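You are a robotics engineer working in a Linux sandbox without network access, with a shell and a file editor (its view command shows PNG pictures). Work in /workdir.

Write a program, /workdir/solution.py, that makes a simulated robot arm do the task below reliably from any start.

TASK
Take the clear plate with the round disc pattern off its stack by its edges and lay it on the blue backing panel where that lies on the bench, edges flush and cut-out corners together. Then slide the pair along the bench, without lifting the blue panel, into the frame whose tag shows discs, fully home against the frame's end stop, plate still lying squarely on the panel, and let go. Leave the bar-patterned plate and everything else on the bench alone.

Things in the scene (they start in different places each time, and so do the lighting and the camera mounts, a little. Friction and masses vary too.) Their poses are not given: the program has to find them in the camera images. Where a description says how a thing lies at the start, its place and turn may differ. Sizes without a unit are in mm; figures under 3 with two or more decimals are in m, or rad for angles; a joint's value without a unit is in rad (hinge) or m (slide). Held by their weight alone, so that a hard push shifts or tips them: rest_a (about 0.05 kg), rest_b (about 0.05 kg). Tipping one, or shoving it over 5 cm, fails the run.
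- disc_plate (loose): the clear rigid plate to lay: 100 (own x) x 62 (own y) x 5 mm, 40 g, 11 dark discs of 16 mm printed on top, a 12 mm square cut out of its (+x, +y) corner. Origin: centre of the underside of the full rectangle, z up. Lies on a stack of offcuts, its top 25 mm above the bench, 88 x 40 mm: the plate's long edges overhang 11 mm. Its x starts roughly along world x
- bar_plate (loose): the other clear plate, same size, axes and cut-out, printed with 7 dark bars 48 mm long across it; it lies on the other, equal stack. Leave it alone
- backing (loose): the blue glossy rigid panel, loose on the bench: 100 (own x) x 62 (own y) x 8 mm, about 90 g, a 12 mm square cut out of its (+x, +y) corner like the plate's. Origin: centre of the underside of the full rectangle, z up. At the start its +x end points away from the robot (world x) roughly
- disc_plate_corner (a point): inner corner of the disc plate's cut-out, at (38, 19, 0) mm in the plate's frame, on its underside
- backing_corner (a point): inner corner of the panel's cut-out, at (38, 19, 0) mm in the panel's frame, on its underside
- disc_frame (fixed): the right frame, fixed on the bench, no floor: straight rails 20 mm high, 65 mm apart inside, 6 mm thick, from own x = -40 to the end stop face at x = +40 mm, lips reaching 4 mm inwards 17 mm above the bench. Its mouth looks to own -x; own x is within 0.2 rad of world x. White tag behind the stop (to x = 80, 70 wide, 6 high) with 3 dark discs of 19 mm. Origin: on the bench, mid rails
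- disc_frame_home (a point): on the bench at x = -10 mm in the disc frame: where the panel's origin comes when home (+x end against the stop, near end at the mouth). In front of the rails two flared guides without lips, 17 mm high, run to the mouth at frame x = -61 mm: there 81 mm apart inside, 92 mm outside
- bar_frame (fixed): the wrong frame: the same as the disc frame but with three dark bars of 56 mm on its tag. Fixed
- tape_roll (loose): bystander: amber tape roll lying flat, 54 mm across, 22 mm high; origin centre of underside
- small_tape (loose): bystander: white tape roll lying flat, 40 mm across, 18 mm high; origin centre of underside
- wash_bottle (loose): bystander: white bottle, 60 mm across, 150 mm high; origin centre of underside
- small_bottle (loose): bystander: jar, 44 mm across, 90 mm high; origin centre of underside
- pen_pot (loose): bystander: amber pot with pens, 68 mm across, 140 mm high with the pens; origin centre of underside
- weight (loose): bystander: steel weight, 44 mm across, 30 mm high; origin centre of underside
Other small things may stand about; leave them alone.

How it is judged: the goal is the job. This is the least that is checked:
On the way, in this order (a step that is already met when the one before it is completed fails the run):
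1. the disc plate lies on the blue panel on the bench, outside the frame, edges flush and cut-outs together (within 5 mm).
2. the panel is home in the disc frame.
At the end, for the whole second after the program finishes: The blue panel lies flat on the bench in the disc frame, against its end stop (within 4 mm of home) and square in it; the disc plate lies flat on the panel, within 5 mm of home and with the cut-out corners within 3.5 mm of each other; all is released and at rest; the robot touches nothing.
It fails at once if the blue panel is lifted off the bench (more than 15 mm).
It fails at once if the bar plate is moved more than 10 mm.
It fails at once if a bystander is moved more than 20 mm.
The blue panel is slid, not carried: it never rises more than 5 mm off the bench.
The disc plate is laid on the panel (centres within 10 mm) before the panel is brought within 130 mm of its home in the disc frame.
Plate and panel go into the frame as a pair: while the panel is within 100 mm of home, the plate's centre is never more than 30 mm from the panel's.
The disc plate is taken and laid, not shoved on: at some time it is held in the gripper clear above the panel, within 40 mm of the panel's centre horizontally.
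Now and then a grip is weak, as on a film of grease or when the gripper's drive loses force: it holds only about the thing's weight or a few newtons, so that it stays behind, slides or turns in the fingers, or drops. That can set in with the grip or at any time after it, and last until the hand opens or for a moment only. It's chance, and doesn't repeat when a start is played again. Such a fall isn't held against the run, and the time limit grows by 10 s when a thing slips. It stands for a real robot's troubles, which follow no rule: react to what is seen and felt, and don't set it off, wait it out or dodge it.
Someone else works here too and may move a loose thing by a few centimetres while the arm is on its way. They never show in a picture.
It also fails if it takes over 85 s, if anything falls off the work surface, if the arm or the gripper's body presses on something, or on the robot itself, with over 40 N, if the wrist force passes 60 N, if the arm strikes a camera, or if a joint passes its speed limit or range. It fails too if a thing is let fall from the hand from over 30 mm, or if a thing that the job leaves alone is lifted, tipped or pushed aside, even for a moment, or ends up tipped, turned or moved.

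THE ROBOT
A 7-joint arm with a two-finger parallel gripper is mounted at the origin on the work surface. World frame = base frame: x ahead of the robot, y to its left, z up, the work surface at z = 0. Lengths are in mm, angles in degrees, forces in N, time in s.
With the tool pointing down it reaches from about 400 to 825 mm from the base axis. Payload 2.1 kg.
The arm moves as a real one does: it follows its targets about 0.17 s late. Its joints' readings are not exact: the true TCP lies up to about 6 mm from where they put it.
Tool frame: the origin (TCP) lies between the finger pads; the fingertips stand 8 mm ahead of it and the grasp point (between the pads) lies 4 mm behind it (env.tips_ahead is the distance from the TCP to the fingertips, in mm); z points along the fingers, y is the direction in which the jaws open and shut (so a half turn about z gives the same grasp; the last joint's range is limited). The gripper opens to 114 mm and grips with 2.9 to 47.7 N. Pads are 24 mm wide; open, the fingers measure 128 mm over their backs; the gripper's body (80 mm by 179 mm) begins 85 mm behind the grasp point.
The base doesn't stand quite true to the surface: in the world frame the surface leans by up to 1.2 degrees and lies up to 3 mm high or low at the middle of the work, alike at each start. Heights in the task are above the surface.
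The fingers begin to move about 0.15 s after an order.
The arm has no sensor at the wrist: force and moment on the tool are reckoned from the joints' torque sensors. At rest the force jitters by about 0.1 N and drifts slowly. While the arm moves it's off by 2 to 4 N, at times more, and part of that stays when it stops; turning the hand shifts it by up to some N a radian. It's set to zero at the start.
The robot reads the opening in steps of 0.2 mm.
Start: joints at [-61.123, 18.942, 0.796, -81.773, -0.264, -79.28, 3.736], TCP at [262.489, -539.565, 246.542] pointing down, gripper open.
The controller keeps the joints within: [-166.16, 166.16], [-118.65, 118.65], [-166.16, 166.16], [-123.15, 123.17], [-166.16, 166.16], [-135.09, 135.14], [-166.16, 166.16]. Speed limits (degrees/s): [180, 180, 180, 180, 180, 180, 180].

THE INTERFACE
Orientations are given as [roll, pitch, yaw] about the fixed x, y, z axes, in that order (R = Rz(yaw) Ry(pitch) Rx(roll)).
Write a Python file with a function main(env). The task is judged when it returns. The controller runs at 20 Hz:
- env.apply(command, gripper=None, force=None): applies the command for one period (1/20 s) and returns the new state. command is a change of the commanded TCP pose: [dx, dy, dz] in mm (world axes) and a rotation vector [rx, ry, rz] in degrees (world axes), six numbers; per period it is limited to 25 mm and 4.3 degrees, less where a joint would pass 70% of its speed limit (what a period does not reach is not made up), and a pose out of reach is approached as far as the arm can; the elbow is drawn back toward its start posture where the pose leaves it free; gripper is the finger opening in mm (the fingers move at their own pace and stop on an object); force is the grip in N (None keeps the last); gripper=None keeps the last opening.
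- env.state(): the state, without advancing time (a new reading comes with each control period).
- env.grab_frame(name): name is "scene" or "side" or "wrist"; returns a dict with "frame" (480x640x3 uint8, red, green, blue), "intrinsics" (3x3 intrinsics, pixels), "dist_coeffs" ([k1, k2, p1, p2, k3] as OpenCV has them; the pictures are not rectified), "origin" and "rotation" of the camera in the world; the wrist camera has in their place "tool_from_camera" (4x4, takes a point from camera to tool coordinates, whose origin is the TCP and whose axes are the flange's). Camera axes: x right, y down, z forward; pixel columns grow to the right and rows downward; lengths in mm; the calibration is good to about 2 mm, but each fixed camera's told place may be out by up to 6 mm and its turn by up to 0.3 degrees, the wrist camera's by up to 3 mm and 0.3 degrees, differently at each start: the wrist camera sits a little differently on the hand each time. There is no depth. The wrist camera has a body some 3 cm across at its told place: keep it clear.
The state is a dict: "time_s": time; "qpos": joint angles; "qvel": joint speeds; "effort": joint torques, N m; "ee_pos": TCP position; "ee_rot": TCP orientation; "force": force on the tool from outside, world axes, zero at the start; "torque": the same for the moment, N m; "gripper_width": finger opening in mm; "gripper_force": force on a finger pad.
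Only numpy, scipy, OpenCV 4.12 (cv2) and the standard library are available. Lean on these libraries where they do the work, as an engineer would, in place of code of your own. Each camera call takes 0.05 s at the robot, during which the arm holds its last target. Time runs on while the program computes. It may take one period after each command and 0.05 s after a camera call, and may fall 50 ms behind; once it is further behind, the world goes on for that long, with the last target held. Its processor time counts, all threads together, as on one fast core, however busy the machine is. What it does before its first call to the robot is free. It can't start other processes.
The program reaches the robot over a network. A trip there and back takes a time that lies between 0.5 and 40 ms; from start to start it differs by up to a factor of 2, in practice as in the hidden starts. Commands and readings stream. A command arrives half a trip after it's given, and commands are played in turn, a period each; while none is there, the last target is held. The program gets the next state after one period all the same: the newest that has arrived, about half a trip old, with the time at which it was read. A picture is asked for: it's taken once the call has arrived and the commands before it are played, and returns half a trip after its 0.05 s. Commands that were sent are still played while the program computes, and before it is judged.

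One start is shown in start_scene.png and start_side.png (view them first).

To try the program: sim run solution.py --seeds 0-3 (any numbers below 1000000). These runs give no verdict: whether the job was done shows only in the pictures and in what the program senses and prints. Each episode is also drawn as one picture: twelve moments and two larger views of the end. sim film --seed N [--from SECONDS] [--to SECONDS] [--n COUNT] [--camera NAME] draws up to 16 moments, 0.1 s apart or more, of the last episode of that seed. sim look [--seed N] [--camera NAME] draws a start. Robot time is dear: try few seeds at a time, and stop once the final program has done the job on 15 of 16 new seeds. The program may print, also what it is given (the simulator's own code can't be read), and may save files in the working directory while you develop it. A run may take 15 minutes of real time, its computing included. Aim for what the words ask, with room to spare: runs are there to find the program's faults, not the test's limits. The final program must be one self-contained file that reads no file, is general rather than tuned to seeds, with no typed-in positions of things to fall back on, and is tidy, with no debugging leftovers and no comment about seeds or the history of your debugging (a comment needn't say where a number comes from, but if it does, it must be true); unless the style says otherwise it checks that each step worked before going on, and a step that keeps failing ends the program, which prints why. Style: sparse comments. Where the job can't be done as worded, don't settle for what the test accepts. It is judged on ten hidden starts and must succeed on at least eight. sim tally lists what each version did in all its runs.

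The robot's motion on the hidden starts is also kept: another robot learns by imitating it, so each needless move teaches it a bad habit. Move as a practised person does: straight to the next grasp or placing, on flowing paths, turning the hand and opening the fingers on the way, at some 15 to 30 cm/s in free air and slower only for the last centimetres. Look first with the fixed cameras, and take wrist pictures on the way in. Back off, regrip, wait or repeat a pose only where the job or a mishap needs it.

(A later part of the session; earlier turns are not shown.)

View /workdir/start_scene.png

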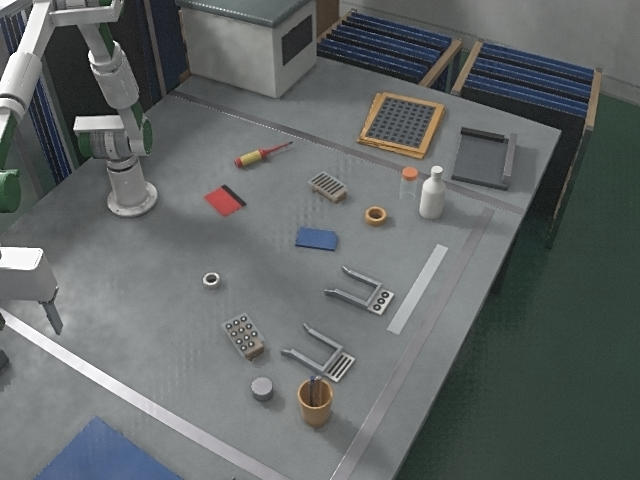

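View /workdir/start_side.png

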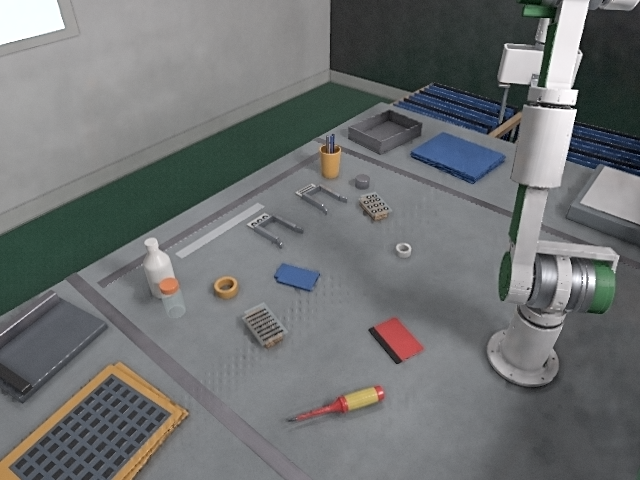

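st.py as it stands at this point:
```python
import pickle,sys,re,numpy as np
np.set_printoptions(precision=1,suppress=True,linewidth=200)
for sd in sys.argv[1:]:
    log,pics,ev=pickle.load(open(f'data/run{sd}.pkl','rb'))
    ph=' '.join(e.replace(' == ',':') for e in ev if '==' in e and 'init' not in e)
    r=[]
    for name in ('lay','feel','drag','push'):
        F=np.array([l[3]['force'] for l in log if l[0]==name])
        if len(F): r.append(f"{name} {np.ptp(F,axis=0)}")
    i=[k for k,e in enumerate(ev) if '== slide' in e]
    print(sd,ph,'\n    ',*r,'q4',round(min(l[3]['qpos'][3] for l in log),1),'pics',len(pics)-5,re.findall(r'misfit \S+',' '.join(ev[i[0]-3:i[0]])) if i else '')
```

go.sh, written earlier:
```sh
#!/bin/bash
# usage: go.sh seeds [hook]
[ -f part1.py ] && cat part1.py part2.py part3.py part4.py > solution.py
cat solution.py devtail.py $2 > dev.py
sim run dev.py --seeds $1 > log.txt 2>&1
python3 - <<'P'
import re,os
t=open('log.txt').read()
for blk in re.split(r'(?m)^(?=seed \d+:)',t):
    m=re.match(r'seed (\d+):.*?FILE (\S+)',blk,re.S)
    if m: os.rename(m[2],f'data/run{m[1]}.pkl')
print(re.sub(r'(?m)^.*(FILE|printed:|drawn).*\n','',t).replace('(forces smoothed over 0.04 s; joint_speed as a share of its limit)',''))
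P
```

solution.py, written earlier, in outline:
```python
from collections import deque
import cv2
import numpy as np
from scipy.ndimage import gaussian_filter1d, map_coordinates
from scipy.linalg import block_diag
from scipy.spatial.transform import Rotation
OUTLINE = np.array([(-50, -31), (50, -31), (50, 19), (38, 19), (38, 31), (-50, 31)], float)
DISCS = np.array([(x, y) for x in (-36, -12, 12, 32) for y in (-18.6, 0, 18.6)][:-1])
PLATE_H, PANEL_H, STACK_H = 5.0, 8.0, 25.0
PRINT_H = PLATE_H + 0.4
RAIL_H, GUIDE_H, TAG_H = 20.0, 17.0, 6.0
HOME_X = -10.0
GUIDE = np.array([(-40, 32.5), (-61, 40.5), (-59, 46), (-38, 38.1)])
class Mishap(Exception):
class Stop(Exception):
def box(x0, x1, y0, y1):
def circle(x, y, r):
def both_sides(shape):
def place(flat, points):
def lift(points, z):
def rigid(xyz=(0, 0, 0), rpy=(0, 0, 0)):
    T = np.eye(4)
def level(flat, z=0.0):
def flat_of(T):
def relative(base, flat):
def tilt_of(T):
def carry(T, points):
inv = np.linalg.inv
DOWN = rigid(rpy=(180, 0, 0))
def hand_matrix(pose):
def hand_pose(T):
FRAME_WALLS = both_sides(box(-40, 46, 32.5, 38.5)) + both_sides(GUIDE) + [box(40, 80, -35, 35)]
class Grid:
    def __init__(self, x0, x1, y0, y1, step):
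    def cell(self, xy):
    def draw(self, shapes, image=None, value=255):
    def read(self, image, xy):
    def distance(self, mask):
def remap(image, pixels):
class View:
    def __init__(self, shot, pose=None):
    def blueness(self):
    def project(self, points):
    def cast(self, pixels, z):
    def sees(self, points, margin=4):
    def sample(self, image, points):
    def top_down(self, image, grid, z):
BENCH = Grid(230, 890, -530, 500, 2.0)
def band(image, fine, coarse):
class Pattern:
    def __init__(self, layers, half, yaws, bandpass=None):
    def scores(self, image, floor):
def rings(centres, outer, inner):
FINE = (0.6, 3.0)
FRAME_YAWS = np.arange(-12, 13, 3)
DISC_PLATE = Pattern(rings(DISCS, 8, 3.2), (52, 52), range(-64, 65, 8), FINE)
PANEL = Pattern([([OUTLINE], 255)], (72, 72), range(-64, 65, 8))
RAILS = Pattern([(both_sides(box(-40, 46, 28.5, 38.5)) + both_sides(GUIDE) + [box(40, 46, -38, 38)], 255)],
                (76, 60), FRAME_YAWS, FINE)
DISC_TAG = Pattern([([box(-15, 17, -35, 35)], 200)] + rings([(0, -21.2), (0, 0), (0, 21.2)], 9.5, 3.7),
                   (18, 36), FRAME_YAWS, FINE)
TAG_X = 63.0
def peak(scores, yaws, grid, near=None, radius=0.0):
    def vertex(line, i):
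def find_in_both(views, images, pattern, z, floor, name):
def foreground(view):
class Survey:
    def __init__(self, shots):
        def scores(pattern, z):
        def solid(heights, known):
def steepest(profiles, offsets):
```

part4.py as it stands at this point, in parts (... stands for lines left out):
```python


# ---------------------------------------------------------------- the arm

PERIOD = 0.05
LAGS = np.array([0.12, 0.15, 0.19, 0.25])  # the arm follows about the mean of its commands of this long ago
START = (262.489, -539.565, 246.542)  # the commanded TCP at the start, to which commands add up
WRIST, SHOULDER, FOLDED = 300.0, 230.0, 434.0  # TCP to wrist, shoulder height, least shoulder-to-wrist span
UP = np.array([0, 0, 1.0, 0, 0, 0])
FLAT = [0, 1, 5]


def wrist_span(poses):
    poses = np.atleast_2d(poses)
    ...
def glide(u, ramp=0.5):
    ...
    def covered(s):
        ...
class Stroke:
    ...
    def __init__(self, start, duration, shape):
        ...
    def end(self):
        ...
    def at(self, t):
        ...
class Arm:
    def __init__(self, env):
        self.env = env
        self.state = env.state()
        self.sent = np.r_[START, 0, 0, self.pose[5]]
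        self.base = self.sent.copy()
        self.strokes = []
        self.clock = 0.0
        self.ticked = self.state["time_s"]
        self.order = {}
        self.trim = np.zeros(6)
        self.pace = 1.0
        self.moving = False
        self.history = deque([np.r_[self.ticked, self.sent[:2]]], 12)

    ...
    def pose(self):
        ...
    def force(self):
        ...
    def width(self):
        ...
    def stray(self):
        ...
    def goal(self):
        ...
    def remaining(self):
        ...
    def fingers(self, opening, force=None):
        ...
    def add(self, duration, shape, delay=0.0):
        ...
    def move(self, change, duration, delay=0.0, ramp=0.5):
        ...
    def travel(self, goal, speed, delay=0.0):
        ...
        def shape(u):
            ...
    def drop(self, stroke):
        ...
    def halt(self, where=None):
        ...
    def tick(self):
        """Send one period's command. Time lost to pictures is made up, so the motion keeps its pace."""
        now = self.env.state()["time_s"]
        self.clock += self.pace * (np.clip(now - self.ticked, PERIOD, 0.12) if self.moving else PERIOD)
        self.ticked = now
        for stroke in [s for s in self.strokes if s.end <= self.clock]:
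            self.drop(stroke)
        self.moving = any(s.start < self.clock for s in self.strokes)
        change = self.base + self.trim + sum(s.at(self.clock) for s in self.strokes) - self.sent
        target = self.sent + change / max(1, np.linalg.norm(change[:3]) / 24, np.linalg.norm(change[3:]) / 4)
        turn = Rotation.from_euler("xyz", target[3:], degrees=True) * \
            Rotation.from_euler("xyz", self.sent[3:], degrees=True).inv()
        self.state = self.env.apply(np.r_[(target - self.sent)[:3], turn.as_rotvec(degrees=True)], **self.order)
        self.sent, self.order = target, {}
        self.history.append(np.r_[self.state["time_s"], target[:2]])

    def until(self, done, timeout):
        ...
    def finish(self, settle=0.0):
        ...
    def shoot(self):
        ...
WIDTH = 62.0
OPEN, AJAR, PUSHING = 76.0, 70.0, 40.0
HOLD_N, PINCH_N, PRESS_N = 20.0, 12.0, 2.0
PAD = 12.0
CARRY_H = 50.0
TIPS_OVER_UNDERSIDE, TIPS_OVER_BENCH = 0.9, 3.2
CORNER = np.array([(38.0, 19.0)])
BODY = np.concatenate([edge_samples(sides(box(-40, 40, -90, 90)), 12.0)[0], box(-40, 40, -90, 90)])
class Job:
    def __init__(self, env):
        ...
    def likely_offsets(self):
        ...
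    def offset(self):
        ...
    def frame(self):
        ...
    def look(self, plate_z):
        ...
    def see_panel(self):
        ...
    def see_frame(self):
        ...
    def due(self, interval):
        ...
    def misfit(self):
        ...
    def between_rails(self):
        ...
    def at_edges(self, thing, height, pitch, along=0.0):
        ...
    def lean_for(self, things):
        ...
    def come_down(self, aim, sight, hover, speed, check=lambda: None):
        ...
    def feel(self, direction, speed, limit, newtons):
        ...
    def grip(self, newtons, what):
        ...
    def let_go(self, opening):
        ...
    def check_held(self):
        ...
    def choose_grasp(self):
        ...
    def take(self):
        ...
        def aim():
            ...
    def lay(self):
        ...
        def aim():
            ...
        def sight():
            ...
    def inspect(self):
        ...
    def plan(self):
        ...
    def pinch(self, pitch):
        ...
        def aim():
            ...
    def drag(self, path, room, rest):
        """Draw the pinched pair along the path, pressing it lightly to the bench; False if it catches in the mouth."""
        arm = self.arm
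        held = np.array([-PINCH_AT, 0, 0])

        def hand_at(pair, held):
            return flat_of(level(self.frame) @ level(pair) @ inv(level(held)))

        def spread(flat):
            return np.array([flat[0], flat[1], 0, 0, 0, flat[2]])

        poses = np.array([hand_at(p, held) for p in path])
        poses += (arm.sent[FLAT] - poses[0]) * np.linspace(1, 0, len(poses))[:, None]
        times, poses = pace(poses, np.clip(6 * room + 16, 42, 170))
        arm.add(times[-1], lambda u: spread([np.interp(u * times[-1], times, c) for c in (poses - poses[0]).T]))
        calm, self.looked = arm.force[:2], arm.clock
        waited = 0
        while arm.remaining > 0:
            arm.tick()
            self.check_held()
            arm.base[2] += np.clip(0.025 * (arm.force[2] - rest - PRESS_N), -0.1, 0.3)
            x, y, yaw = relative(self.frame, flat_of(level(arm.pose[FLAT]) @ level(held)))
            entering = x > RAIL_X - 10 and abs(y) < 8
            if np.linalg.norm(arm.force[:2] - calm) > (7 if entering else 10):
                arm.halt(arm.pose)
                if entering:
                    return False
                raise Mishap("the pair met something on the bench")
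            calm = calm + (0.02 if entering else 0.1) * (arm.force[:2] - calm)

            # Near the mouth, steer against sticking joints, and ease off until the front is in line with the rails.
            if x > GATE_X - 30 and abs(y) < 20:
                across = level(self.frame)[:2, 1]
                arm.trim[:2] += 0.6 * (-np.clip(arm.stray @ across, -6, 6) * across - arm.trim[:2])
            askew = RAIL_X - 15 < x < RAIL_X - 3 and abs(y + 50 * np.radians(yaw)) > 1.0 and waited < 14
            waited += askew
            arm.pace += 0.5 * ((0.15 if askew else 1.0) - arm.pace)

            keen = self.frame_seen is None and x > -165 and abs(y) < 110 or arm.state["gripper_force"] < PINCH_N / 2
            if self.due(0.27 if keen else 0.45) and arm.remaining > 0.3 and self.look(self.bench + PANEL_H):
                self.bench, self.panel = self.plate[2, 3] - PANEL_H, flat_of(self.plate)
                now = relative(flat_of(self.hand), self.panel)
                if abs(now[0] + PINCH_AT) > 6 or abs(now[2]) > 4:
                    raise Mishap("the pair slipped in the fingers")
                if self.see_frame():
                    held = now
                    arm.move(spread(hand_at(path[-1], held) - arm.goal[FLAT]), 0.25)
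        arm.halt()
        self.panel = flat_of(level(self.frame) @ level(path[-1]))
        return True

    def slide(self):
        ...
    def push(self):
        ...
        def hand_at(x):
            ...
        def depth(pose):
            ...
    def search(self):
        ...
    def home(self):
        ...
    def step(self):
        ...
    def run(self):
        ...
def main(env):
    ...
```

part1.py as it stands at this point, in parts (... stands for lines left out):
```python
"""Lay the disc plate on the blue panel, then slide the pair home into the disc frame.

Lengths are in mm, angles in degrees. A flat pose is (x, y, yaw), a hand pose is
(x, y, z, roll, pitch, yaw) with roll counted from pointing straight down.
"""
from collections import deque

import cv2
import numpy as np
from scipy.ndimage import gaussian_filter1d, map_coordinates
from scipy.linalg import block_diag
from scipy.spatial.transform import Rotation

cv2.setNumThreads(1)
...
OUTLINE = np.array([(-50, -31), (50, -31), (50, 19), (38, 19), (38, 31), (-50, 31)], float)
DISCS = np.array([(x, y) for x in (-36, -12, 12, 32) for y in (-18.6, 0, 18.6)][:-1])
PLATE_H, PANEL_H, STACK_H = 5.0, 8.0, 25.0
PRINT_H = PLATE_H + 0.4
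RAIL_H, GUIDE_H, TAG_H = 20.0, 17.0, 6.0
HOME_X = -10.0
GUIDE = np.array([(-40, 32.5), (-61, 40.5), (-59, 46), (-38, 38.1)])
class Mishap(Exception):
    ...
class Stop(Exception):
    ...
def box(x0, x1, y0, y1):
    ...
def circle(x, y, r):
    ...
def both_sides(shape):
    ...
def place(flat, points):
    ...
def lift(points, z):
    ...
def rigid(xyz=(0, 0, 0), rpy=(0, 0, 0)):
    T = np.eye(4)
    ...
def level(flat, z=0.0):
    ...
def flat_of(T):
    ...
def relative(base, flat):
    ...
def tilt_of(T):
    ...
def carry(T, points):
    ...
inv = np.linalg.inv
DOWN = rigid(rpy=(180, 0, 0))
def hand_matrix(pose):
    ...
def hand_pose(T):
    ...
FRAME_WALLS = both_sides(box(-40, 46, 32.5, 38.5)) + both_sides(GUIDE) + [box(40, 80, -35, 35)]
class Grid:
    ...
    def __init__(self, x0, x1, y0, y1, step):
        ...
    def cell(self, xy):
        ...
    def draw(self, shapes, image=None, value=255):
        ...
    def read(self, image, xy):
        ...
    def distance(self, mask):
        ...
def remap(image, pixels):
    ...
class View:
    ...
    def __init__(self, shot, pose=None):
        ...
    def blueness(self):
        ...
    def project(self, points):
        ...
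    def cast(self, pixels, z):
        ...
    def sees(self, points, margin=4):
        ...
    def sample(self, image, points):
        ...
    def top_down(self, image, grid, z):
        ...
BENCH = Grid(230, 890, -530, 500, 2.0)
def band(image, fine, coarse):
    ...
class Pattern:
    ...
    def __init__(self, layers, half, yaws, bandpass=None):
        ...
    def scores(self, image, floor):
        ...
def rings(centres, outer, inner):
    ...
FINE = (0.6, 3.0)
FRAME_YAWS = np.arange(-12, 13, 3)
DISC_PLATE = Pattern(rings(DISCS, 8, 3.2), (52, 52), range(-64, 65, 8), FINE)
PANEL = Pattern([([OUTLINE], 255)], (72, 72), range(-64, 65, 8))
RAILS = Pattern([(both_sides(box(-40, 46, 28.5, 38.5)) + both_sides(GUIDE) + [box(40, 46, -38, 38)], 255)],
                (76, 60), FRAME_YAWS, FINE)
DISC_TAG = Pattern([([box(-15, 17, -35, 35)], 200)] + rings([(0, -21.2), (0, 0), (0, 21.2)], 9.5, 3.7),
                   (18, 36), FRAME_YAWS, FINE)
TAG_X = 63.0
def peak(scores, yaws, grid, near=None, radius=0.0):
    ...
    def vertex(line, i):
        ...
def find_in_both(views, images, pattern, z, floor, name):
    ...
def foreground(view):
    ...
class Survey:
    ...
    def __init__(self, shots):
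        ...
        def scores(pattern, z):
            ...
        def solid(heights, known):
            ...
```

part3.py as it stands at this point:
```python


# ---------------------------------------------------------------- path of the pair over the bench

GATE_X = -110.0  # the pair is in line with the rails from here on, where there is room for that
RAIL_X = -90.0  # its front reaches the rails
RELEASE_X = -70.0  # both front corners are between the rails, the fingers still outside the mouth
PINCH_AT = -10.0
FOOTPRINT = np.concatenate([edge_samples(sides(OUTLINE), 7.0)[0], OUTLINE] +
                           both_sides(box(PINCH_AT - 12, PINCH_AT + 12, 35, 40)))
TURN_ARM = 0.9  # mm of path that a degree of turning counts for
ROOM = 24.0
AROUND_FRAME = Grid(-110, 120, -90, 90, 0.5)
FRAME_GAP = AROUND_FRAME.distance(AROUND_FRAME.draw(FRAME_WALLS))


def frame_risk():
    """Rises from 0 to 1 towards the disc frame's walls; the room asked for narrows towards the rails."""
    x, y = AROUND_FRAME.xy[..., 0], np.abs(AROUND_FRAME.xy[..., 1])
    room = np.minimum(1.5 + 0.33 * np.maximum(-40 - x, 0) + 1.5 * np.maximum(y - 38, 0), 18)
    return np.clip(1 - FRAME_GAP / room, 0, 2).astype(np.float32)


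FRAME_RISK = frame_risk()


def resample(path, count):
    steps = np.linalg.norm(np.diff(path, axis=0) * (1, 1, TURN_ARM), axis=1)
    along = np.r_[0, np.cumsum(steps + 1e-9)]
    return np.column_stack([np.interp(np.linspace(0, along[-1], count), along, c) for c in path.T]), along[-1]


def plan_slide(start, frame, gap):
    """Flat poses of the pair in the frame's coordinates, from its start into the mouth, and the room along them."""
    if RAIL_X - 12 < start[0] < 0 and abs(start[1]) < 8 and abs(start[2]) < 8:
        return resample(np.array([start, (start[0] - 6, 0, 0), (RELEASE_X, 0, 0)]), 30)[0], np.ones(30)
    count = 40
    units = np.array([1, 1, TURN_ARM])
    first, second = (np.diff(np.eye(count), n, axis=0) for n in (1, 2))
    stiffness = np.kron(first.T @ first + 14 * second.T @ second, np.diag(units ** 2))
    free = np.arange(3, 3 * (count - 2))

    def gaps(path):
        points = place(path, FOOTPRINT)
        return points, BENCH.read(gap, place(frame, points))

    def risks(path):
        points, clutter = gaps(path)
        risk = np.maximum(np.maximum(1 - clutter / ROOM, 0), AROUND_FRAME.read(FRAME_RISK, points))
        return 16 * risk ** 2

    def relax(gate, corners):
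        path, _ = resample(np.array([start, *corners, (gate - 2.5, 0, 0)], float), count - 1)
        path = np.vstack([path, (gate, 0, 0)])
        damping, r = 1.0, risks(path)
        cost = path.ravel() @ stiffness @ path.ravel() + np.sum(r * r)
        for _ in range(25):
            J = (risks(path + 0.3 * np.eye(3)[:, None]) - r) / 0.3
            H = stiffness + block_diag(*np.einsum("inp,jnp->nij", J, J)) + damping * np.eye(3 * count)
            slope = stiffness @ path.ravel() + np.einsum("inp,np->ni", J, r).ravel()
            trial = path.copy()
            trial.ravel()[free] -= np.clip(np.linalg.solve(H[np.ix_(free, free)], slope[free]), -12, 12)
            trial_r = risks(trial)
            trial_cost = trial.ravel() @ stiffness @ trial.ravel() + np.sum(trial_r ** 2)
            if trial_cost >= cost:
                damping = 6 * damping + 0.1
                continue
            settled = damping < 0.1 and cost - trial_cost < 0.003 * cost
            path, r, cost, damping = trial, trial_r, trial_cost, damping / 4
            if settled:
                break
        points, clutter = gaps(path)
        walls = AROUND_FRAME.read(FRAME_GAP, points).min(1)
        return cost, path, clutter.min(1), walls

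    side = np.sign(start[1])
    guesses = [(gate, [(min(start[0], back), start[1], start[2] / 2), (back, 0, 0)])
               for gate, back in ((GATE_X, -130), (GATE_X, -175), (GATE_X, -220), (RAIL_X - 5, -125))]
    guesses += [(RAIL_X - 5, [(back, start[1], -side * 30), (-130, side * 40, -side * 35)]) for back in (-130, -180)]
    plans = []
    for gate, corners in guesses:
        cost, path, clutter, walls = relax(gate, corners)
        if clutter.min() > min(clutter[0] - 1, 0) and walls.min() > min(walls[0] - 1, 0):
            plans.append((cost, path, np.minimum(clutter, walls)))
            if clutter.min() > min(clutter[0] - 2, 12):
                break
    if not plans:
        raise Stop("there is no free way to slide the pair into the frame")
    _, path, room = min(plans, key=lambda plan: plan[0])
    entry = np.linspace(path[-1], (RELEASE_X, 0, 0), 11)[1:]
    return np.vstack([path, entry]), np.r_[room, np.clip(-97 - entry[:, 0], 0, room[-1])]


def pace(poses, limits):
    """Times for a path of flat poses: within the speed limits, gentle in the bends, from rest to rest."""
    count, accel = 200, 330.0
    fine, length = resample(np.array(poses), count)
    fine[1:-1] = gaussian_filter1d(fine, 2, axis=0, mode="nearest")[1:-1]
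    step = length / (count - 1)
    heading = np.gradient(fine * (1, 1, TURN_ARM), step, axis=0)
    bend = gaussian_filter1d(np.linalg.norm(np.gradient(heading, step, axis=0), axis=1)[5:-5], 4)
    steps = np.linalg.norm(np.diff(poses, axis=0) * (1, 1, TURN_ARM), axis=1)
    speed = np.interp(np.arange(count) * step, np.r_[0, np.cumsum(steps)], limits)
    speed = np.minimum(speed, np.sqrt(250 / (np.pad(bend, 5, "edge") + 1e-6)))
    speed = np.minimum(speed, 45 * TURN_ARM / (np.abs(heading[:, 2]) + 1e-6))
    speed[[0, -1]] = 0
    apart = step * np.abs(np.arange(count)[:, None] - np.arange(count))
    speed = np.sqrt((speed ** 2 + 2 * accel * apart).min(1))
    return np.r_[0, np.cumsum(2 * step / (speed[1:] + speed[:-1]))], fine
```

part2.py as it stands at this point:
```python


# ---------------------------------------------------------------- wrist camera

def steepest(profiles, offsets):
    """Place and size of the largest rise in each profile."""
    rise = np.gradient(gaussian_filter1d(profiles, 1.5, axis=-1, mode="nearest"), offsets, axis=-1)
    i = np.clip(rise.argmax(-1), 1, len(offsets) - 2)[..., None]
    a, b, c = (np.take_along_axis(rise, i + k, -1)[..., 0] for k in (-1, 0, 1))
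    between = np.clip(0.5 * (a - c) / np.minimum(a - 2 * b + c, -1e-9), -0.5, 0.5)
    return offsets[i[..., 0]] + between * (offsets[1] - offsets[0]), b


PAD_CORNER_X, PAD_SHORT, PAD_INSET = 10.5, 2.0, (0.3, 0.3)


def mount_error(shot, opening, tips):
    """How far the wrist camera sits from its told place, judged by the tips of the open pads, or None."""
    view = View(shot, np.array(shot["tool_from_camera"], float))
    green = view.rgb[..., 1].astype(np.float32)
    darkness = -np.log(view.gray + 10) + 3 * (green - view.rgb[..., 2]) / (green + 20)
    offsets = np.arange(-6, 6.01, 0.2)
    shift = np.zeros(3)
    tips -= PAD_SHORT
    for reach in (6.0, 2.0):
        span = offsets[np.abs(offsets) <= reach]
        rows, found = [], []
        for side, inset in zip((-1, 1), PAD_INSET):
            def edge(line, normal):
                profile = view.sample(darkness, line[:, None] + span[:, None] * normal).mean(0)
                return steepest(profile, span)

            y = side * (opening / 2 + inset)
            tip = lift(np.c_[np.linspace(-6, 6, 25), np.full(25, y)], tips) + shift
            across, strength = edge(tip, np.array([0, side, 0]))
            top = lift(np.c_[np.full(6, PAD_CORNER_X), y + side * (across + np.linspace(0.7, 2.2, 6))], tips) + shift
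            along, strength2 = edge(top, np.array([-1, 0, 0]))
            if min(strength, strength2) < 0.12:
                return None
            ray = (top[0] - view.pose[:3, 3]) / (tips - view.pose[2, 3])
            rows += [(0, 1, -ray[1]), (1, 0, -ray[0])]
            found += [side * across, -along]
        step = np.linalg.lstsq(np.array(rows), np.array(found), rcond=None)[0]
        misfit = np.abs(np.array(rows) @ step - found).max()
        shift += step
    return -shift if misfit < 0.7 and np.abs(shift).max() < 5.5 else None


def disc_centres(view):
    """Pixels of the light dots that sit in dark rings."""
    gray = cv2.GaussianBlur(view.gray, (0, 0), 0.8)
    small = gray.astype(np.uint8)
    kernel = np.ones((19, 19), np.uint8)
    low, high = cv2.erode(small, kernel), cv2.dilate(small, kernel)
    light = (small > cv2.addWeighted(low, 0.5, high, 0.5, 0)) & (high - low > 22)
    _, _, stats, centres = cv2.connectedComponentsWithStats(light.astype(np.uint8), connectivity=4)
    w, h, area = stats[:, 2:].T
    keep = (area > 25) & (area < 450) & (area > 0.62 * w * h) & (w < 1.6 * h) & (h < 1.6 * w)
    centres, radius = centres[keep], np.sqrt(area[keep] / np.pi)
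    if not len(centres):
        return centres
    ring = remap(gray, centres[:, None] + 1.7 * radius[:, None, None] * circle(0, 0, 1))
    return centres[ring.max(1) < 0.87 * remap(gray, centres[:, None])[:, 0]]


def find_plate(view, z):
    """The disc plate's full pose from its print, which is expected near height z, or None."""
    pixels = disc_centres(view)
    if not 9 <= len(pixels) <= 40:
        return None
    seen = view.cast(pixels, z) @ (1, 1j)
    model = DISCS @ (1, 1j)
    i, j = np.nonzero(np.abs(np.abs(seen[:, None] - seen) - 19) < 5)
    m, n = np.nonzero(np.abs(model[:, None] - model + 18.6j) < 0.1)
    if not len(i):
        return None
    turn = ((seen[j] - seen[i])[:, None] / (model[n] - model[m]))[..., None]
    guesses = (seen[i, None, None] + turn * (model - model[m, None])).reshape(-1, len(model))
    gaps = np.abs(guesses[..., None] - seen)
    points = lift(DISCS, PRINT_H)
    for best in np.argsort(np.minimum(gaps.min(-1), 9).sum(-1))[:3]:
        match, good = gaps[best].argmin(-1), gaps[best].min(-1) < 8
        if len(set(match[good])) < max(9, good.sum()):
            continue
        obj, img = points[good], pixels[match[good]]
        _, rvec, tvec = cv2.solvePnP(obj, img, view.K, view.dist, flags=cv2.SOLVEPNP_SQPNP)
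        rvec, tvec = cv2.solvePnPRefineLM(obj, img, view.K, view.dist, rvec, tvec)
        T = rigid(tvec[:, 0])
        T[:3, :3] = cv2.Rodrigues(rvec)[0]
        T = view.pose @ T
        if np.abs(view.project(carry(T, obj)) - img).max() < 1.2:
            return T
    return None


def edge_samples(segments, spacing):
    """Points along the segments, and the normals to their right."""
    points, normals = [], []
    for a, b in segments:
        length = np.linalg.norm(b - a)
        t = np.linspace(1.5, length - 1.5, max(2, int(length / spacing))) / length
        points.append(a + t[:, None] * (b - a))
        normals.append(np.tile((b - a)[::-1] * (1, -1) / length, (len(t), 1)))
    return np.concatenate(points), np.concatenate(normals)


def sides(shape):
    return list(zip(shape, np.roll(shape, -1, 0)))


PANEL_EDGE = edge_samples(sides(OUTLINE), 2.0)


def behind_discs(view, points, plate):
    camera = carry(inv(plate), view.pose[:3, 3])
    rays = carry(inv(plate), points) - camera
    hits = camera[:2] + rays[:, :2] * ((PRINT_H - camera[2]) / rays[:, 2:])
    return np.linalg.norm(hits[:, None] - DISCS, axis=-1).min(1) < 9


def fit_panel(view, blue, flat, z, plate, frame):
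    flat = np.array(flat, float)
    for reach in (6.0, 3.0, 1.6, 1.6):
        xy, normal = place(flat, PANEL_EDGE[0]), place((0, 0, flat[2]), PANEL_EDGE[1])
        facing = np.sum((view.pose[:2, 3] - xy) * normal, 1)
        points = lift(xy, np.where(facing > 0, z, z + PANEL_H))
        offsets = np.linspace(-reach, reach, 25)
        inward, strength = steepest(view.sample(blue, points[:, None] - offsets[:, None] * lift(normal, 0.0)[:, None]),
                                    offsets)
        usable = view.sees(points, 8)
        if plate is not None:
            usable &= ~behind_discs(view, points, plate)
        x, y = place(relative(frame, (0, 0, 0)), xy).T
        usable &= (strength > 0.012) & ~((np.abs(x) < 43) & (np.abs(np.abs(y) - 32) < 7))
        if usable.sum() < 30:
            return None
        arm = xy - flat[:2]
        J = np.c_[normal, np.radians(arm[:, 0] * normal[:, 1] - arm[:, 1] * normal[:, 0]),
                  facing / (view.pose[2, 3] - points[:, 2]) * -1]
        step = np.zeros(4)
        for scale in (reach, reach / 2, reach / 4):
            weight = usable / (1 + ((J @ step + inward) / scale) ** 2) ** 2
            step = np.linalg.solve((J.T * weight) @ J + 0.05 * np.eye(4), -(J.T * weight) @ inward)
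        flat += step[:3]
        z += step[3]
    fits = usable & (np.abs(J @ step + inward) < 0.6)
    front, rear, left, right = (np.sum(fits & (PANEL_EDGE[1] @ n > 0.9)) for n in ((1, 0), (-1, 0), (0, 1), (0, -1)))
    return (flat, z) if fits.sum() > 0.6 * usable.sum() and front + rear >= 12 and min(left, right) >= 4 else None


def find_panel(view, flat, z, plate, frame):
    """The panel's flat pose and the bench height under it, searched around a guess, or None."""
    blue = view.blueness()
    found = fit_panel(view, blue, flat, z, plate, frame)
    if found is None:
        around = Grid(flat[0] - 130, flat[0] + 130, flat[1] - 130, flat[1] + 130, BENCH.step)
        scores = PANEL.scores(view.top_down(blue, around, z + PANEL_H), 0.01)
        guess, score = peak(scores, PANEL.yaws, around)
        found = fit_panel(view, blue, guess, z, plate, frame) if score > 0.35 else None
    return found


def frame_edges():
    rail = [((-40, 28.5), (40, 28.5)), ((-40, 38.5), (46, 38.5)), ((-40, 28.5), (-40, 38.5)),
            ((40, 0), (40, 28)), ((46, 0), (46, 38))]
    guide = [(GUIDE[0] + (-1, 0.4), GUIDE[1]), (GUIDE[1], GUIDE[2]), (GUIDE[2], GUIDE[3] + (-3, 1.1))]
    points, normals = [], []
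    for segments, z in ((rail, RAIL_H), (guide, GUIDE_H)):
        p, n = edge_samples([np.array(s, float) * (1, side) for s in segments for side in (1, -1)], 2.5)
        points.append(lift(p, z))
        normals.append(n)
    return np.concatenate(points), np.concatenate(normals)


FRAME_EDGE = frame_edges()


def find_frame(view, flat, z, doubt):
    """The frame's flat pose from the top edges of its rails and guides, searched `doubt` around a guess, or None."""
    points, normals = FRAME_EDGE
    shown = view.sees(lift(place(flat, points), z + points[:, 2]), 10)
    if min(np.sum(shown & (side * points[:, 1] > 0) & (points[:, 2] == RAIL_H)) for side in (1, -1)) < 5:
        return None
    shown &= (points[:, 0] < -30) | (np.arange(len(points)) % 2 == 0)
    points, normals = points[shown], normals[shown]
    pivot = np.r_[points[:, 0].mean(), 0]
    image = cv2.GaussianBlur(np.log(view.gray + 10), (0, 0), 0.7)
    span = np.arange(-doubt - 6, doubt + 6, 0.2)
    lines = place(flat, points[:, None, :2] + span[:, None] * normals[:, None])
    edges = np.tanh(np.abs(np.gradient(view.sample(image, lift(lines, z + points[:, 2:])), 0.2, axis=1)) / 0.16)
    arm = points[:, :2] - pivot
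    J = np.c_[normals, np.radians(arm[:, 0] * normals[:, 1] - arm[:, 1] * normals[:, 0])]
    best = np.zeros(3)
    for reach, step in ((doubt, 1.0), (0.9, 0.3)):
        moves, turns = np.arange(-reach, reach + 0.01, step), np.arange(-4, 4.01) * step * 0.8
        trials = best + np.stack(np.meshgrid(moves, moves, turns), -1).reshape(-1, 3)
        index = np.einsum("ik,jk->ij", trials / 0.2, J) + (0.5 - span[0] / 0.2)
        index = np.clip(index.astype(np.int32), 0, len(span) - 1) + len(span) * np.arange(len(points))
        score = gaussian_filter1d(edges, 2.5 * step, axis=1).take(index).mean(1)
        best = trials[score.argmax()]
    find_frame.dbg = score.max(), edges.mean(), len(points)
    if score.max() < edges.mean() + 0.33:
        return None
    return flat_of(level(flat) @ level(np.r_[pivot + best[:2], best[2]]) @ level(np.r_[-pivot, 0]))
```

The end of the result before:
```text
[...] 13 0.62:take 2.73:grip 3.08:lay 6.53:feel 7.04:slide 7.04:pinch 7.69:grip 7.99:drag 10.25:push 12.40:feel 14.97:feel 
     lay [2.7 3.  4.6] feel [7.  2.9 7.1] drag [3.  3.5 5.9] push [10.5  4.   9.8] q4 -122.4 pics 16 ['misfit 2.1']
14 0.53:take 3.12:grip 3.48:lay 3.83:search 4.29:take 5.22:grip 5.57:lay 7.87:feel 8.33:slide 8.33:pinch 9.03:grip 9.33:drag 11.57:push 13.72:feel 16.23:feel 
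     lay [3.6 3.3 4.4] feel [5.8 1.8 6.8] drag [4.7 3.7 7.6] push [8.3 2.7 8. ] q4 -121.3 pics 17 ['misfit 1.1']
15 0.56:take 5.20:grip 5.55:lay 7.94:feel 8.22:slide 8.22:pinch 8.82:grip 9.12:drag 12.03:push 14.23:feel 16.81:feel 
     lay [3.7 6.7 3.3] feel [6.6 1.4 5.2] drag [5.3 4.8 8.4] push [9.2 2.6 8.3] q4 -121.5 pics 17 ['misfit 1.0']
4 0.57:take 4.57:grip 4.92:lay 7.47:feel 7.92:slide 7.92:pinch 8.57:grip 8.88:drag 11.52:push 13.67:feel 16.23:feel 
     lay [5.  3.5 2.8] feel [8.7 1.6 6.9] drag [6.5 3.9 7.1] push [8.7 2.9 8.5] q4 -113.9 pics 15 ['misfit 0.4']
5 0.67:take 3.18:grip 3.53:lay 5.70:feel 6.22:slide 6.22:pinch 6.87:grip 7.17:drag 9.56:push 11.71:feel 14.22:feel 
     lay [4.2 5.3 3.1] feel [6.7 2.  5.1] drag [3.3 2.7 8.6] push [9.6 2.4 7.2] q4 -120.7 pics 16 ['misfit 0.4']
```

```bash
cd /workdir; cat > lat.py <<'E'
import pickle,sys,re,numpy as np
from solution import *
np.set_printoptions(precision=1,suppress=True,linewidth=200)
for sd in sys.argv[1:]:
    log,pics,ev=pickle.load(open(f'data/run{sd}.pkl','rb'))
    i=[k for k,e in enumerate(ev) if '== push' in e]
    num=lambda s:np.array(s.split(),float)
    print([e[:50] for e in ev[:i[0]] if 'see_frame True' in e])
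    F=[num(re.search(r'\[(.*?)\]',e)[1]) for e in ev[:i[0]] if 'see_frame True' in e][-1]
    for l,n in zip(log,log[1:]):
        if l[0]=='drag':
            p=relative(F,[*l[3]['ee_pos'][:2],l[3]['ee_rot'][2]]); c=relative(F,n[4][FLAT])
            if p[0]>-135: print(f"{l[3]['time_s']:.2f}",'cmd',c,'pos',p,'F',l[3]['force'],'qd',l[3]['qvel'][[0,2,4,6]],'tau1',l[3]['effort'][[0,2]])
E
python3 lat.py 14 4
```

```text
['10.33   see_frame True [584.2 168.9   2.9] prior [', '10.80   see_frame True [583.7 169.3   3. ] prior [', '11.57   see_frame True [583.4 169.6   2.5] prior [']
10.48 cmd [-117.    -2.1    0.8] pos [-134.5   -5.7    2.7] F [-1.9 -0.3  3.4] qd [ 1.2 -0.5 -0.3 19.3] tau1 [ 1.  -1.8]
10.53 cmd [-113.6   -1.7    0.8] pos [-129.3   -3.6    2.1] F [-0.4 -0.3  3.3] qd [-0.1 -0.7  0.7  7.9] tau1 [-0.2 -1.8]
10.58 cmd [-111.    -1.8    0.8] pos [-124.9   -2.3    1.7] F [-0.8 -0.4  4. ] qd [-0.9 -0.4  0.9  5.2] tau1 [-1.3 -1.7]
10.63 cmd [-108.7   -2.3    0.8] pos [-120.7   -1.2    1.4] F [-1.7  0.2  4.5] qd [-1.7 -0.   0.3  2.9] tau1 [-1.7 -2.1]
10.68 cmd [-106.6   -2.9    0.8] pos [-117.    -0.7    1.2] F [-2.1  0.8  5.1] qd [-2.7 -0.1  0.5  0. ] tau1 [-2.  -2.4]
10.73 cmd [-104.5   -3.3    0.8] pos [-113.9   -0.7    1.1] F [-1.8  0.4  4.5] qd [-2.8  0.1  0.4 -0. ] tau1 [-1.8 -2.2]
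10.85 cmd [-99.7  -3.2   0.9] pos [-108.3   -1.2    0.9] F [-1.1  1.2  4.6] qd [-1.8 -0.4  0.1 -1.4] tau1 [-1.8 -2.4]
10.90 cmd [-97.8  -3.3   0.9] pos [-106.8   -1.5    0.9] F [-1.6  1.6  5.9] qd [-2.1 -0.   0.5 -1.7] tau1 [-2.2 -2.2]
10.95 cmd [-95.7  -3.4   0.9] pos [-104.5   -1.7    0.9] F [-0.5  1.7  4.9] qd [-2.7 -0.1 -0.4 -2.2] tau1 [-1.9 -2.1]
11.00 cmd [-93.6  -3.3   0.9] pos [-102.    -1.9    0.9] F [-1.1  1.2  4. ] qd [-2.4  0.1  0.  -1.8] tau1 [-1.9 -1.9]
11.05 cmd [-91.5  -3.2   0.9] pos [-99.7  -2.2   0.9] F [-1.9  2.   3.9] qd [-2.5 -0.  -0.  -1.6] tau1 [-2.5 -2.2]
11.10 cmd [-89.4  -2.9   0.9] pos [-97.3  -2.5   0.8] F [-1.8  0.3  3.5] qd [-2.5 -0.2  0.  -1.6] tau1 [-1.7 -1.2]
11.15 cmd [-87.3  -2.7   0.9] pos [-95.1  -2.7   0.8] F [-2.9  0.9  4. ] qd [-2.1  0.1  0.6 -1.9] tau1 [-2.1 -1.2]
11.20 cmd [-85.2  -2.4   0.9] pos [-93.1  -2.6   0.8] F [-2.8  1.3  4.2] qd [-2.1  0.4 -0.1 -1.9] tau1 [-2.6 -1. ]
11.25 cmd [-83.1  -2.2   0.9] pos [-90.9  -2.6   0.8] F [-1.7  0.7  4.5] qd [-1.6  0.3 -0.2 -0.6] tau1 [-2.  -0.6]
11.30 cmd [-81.2  -2.    0.9] pos [-88.7  -2.5   0.8] F [-1.5  0.7  4.2] qd [-1.8  0.3 -0.  -0.5] tau1 [-2.1 -0.7]
11.35 cmd [-80.1  -1.8   0.9] pos [-86.6  -2.4   0.7] F [-1.4  0.8  3.6] qd [-1.9  0.4 -0.3 -0.7] tau1 [-2.  -0.6]
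11.40 cmd [-79.3  -1.6   0.9] pos [-84.5  -2.4   0.7] F [-1.2  1.1  3.6] qd [-1.5  0.6 -0.3 -0.7] tau1 [-2.  -0.7]
11.45 cmd [-79.2  -1.5   0.9] pos [-82.7  -2.4   0.7] F [-1.1  0.5  3.4] qd [-1.2  0.5 -0.3 -0.6] tau1 [-1.6 -0.4]
['9.87   see_frame True [ 666.4 -180.    -1.1] prior', '10.33   see_frame True [ 666.8 -178.3   -0.5] prio', '11.10   see_frame True [ 666.8 -178.3   -0.5] prio', '11.52   see_frame True [ 666.5 -178.    -0.5] prio']
9.92 cmd [-128.8    4.9    1.3] pos [-134.2   21.     4.9] F [5.  0.6 1.3] qd [-7.7 -3.5  2.4  6.5] tau1 [-2.4 -3.7]
9.97 cmd [-127.4    1.6    0.3] pos [-133.9   16.3    3.9] F [ 5.9 -0.7  1.5] qd [-5.3 -4.1  6.  11.3] tau1 [-2.3 -3.4]
10.02 cmd [-125.6   -0.4   -0.3] pos [-131.7   12.1    2.8] F [4.  0.  1.2] qd [-3.9 -4.3  1.9 11.9] tau1 [-2.1 -3.4]
10.07 cmd [-123.3   -1.7   -0.6] pos [-129.6    8.2    1.8] F [4.5 0.4 2.4] qd [-3.6 -3.7  2.5 11.2] tau1 [-2.3 -3.7]
10.12 cmd [-120.4   -2.5   -0.7] pos [-127.8    4.8    0.9] F [ 4.1 -0.5  2.8] qd [-3.6 -2.4  1.6  9.2] tau1 [-1.6 -2.9]
10.17 cmd [-117.1   -2.7   -0.7] pos [-125.8    2.     0.2] F [ 4.2 -0.1  4. ] qd [-2.9 -1.   0.8  6.9] tau1 [-1.9 -3.1]
10.22 cmd [-113.9   -2.8   -0.7] pos [-123.6   -0.1   -0.2] F [3.9 0.6 4. ] qd [-2.6  0.  -0.1  5.1] tau1 [-2.2 -3.3]
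10.27 cmd [-111.4   -2.6   -0.7] pos [-121.    -1.9   -0.5] F [ 2.9 -0.6  4. ] qd [-1.8  0.2  0.1  4.4] tau1 [-1.4 -1.6]
10.38 cmd [-106.3   -1.7   -0.4] pos [-115.5   -4.3   -0.9] F [ 3.1 -1.2  3.8] qd [-0.4  0.9 -1.6  1.9] tau1 [-1.1 -0.5]
10.43 cmd [-104.1   -0.2   -0.2] pos [-113.8   -4.5   -1. ] F [ 1.4 -1.5  4.9] qd [-0.1  1.7 -1.4  1.7] tau1 [-0.8  0.2]
10.48 cmd [-102.8    0.6   -0.2] pos [-111.    -4.4   -0.9] F [ 3.1 -1.7  5.2] qd [-0.   2.6 -1.2  1.4] tau1 [ 0.2 -0.1]
10.53 cmd [-102.1    1.    -0.2] pos [-108.3   -3.8   -0.8] F [ 2.9 -1.2  4.4] qd [-0.1  2.7 -1.3  1.6] tau1 [ 1.  -0.6]
10.58 cmd [-101.5    1.1   -0.1] pos [-106.3   -3.1   -0.7] F [ 3.6 -1.4  4. ] qd [ 0.2  2.3 -1.1  1.3] tau1 [ 1.4 -0.6]
10.63 cmd [-101.1    1.3   -0.1] pos [-104.7   -2.5   -0.6] F [ 3.4 -2.   3.5] qd [ 0.   2.  -1.   1.3] tau1 [ 1.7 -0.3]
10.68 cmd [-100.7    1.4   -0.1] pos [-103.5   -1.8   -0.6] F [ 3.4 -1.6  3.9] qd [ 0.2  1.4 -0.9  1.2] tau1 [ 1.4 -0.5]
10.73 cmd [-100.4    1.5   -0.1] pos [-102.6   -1.3   -0.5] F [ 3.4 -2.1  3.3] qd [ 0.2  1.5 -0.8  1. ] tau1 [ 1.7 -0.2]
10.78 cmd [-100.     1.4   -0.1] pos [-101.9   -0.7   -0.5] F [ 3.2 -2.5  2.8] qd [ 0.2  1.4 -0.6  0.8] tau1 [2. 0.]
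10.83 cmd [-98.8   1.2  -0.1] pos [-101.4   -0.2   -0.5] F [ 3.6 -2.5  3.1] qd [ 0.1  1.1 -0.5  0.7] tau1 [1.9 0. ]
10.88 cmd [-97.2   0.9  -0.1] pos [-100.8    0.2   -0.4] F [ 3.2 -1.6  3.4] qd [ 0.1  1.  -0.6  0.6] tau1 [ 1.3 -0.4]
10.93 cmd [-95.3   0.6  -0.1] pos [-100.2    0.6   -0.4] F [ 3.3 -0.9  3.1] qd [-0.   1.1 -0.6  0.8] tau1 [ 0.7 -0.6]
10.98 cmd [-93.3   0.3  -0.1] pos [-99.    1.   -0.4] F [ 3.8 -1.3  3.4] qd [-0.2  1.6 -0.3  0.6] tau1 [ 0.3 -0.6]
11.03 cmd [-91.3  -0.1  -0.1] pos [-97.3   1.3  -0.3] F [ 3.6 -1.6  3.7] qd [ 0.   1.7 -0.8  0.8] tau1 [-0.2 -0.3]
11.15 cmd [-86.4  -0.6  -0.1] pos [-93.1   1.9  -0.2] F [ 3.5 -1.3  3. ] qd [-0.   1.2 -0.5  0.9] tau1 [-1.7 -0.7]
11.20 cmd [-84.3  -1.5  -0.2] pos [-91.8   2.   -0.2] F [ 3.1 -0.9  3.3] qd [-0.7  1.3 -0.5  0.9] tau1 [-1.6 -0.6]
11.25 cmd [-82.3  -2.1  -0.2] pos [-89.5   1.6  -0.2] F [ 3.  -0.1  2.5] qd [-1.   1.7 -0.9  0.9] tau1 [-1.9 -1.1]
11.30 cmd [-80.8  -2.3  -0.2] pos [-87.2   1.2  -0.2] F [ 2.6 -0.5  3.1] qd [-1.1  1.3 -0.3  4.6] tau1 [-1.8 -1. ]
11.35 cmd [-80.   -2.3  -0.2] pos [-84.9   0.6  -0.2] F [ 3.5 -0.8  2.5] qd [-1.3  1.5 -1.1  0.9] tau1 [-1.7 -0.9]
11.40 cmd [-79.5  -2.3  -0.2] pos [-83.    0.1  -0.2] F [3.5 0.  2.2] qd [-1.   1.1 -0.8  0.7] tau1 [-2.  -1.3]
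```

```bash
cd /workdir; python3 - <<'E'
s=open('part4.py').read()
a=s.index("    @property\n    def stray"); b=s.index("    @property\n    def goal")
s=s[:a]+s[b:]
s=s.replace("        self.history = deque([np.r_[self.ticked, self.sent[:2]]], 12)\n","").replace("        self.history.append(np.r_[self.state[\"time_s\"], target[:2]])\n","")
s=s.replace("LAGS = np.array([0.12, 0.15, 0.19, 0.25])  # the arm follows about the mean of its commands of this long ago\n","")
a=s.index("            # Near the mouth"); b=s.index("            waited += askew")
s=s[:a]+'''            # The base joint sticks when it reverses, so in the mouth the wrist steers the front between the rails.
            off = y + PINCH_AT * np.radians(yaw)
            drift, was = (off - was[0]) / max(arm.state["time_s"] - was[1], PERIOD), (off, arm.state["time_s"])
            if x > in_line - 3 and abs(y) < 8:
                steer = np.clip(-np.degrees((off + 0.1 * drift) / (50 - PINCH_AT)), -2.5, 2.5)
                arm.trim += 0.6 * (spread([*(-0.7 * off * level(self.frame)[:2, 1]), steer]) - arm.trim)
            askew = RAIL_X - 12 < x < RAIL_X - 3 and abs(y + 50 * np.radians(yaw)) > 1.2 and waited < 12
'''+s[b:]
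s=s.replace("        waited = 0\n","        in_line = path[~path[:, 1:].any(1), 0].min()\n        waited, was = 0, (0.0, 0.0)\n")
s=s.replace("WRIST, SHOULDER, FOLDED = 300.0, 230.0, 434.0","WRIST, SHOULDER, FOLDED = 300.0, 230.0, 436.0")
open('part4.py','w').write(s)
s=open('part1.py').read()
s=s.replace("from collections import deque\n\n","")
open('part1.py','w').write(s)
s=open('part3.py').read()
s=s.replace("return resample(np.array([start, (start[0] - 6, 0, 0), (RELEASE_X, 0, 0)]), 30)[0], np.ones(30)","return np.vstack([start, np.linspace((start[0] - 6, 0, 0), (RELEASE_X, 0, 0), 11)]), np.zeros(12)")
open('part3.py','w').write(s)
s=open('part2.py').read()
s=s.replace("    gaps = np.abs(guesses[..., None] - seen)\n","    guesses = guesses[turn.real.ravel() > -0.2]  # nine of the discs look the same after a half turn\n    gaps = np.abs(guesses[..., None] - seen)\n")
open('part2.py','w').write(s)
E
for s in 4 7 13 15; do ./go.sh $s; done; python3 gate.py 7 13 15 4; python3 st.py 7 13 15 4
python3 - <<'E'
import pickle,numpy as np,glob
from solution import *
L=[l for f in glob.glob('data/run*.pkl') for l in pickle.load(open(f,'rb'))[0][::2] if l[3]['qpos'][3]<-119]
X=np.array([[l[3]['qpos'][3],wrist_span(hand_pose(rigid(l[3]['ee_pos'],l[3]['ee_rot'])))[0],l[3]['ee_rot'][1],l[3]['ee_pos'][2],l[3]['qpos'][2]] for l in L])
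r=X[:,1]-6.8*(X[:,0]+123.15)
for lo,hi in((-1,1),(1,5),(5,12)):
  for z0,z1 in ((0,40),(40,100),(100,300)):
    m=(X[:,2]>lo)&(X[:,2]<hi)&(X[:,3]>z0)&(X[:,3]<z1)
    if m.any():print(lo,hi,z0,m.sum(),r[m].min().round(1),r[m].mean().round(1),r[m].max().round(1))
print(np.corrcoef(r,X[:,4])[0,1],np.corrcoef(r,abs(X[:,4]))[0,1])
E
```

```text
seed 4: ran (16.22 s, 0.35 s of it while the program computed)
  peaks : {'wrist_N': 8.39, 'joint_speed': 0.43}
    done: the pair is home in the disc frame
    END t=14.8 panel [-8.9  1.3  0.5] plate [-9.2  1.1  0.1] offs [array([ 8.8, -5.4, -0. ]), array([ 4.7, -7.1, -0. ])] mount [-1.6  0.2 -2.2]
1 run

seed 7: ran (15.39 s, 0.4 s of it while the program computed)
  peaks : {'wrist_N': 9.01, 'joint_speed': 0.62}
    done: the pair is home in the disc frame
    END t=13.9 panel [-8.5 -0.6  0.9] plate [-8.9 -1.  -0. ] offs [array([-1.6, -9.8, -0. ]), array([-0.3, -8.5, -0. ])] mount [-0.8  1.   0.8]
1 run

seed 13: ran (15.18 s, 0.43 s of it while the program computed)
  peaks : {'wrist_N': 8.2, 'joint_speed': 0.2}; upsets: ['backing was moved 32 mm at 4.8 s']
    done: the pair is home in the disc frame
    END t=13.8 panel [-9.9 -0.9  0.6] plate [-10.1  -1.2  -0.1] offs [array([-2.5, -4.1, -0. ]), array([-19.9, -28.4,  -0. ])] mount [-0.9 -1.5  1.1]
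1 run

seed 15: ran (17.18 s, 0.38 s of it while the program computed)
  peaks : {'wrist_N': 9.68, 'joint_speed': 0.39}
    done: the pair is home in the disc frame
    END t=15.7 panel [-9.4  0.6  0.6] plate [-9.4  0.3  0. ] offs [array([ 1.3, -4. ,  0. ]), array([-2.3, -7.1, -0. ])] mount [-1.   3.   1.5]
1 run

7 x [-110 -103  -95  -92  -87  -82  -78  -74] 
   front y [ 0.6  0.8 -0.6 -0.8 -0.7 -1.6 -1.4 -1.1]
13 x [-112 -104  -97  -92  -89  -84  -81  -76] 
   front y [ 0.9  2.4  1.9  0.5 -0.6 -1.4 -1.3 -1.2]
15 x [-109 -103  -98  -94  -92  -90  -87  -83  -79  -75] 
   front y [ 0.1 -3.5 -4.5 -2.7 -1.6 -0.2  0.8  0.8 -0.  -0.3]
4 x [-107 -102  -96  -92  -88  -83  -80  -76] 
   front y [-3.2 -2.1  0.6  1.2  0.3 -1.4 -1.6 -0.6]
7 0.58:take 3.23:grip 3.58:lay 5.93:feel 6.55:slide 6.55:pinch 7.25:grip 7.55:drag 10.29:push 12.44:feel 
     lay [2.9 3.4 4.1] feel [6.4 2.5 5.1] drag [4.  3.8 7. ] push [13.9  6.9 10.6] q4 -121.3 pics 15 ['misfit 1.2']
13 0.62:take 2.72:grip 3.07:lay 6.52:feel 7.03:slide 7.03:pinch 7.68:grip 7.98:drag 10.14:push 12.34:feel 
     lay [2.7 3.3 5.3] feel [5.9 2.9 5.1] drag [2.5 3.4 5.6] push [9.5 3.  7.8] q4 -122.4 pics 15 ['misfit 2.1']
15 0.58:take 5.22:grip 5.58:lay 7.97:feel 8.24:slide 8.24:pinch 8.84:grip 9.14:drag 12.06:push 14.26:feel 
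     lay [2.6 5.4 3.3] feel [5.7 1.4 6.3] drag [5.7 5.8 8.5] push [9.6 2.4 8.1] q4 -121.1 pics 16 ['misfit 1.5']
4 0.53:take 4.53:grip 4.88:lay 7.43:feel 7.84:slide 7.84:pinch 8.49:grip 8.79:drag 11.23:push 13.38:feel 
     lay [5.6 3.5 3.5] feel [6.9 1.1 5.2] drag [4.9 3.5 4. ] push [8.4 2.2 7.4] q4 -113.9 pics 14 ['misfit 0.5']
-1 1 0 60 425.3 433.2 443.0
-1 1 40 28 432.4 438.9 444.9
-1 1 100 21 428.7 434.2 444.2
1 5 0 68 427.0 432.4 447.5
1 5 40 12 428.9 439.5 448.1
1 5 100 19 426.2 433.2 439.7
5 12 0 34 424.8 432.1 443.7
5 12 40 12 432.7 437.1 443.9
0.7535093015269032 0.667617928776865
```

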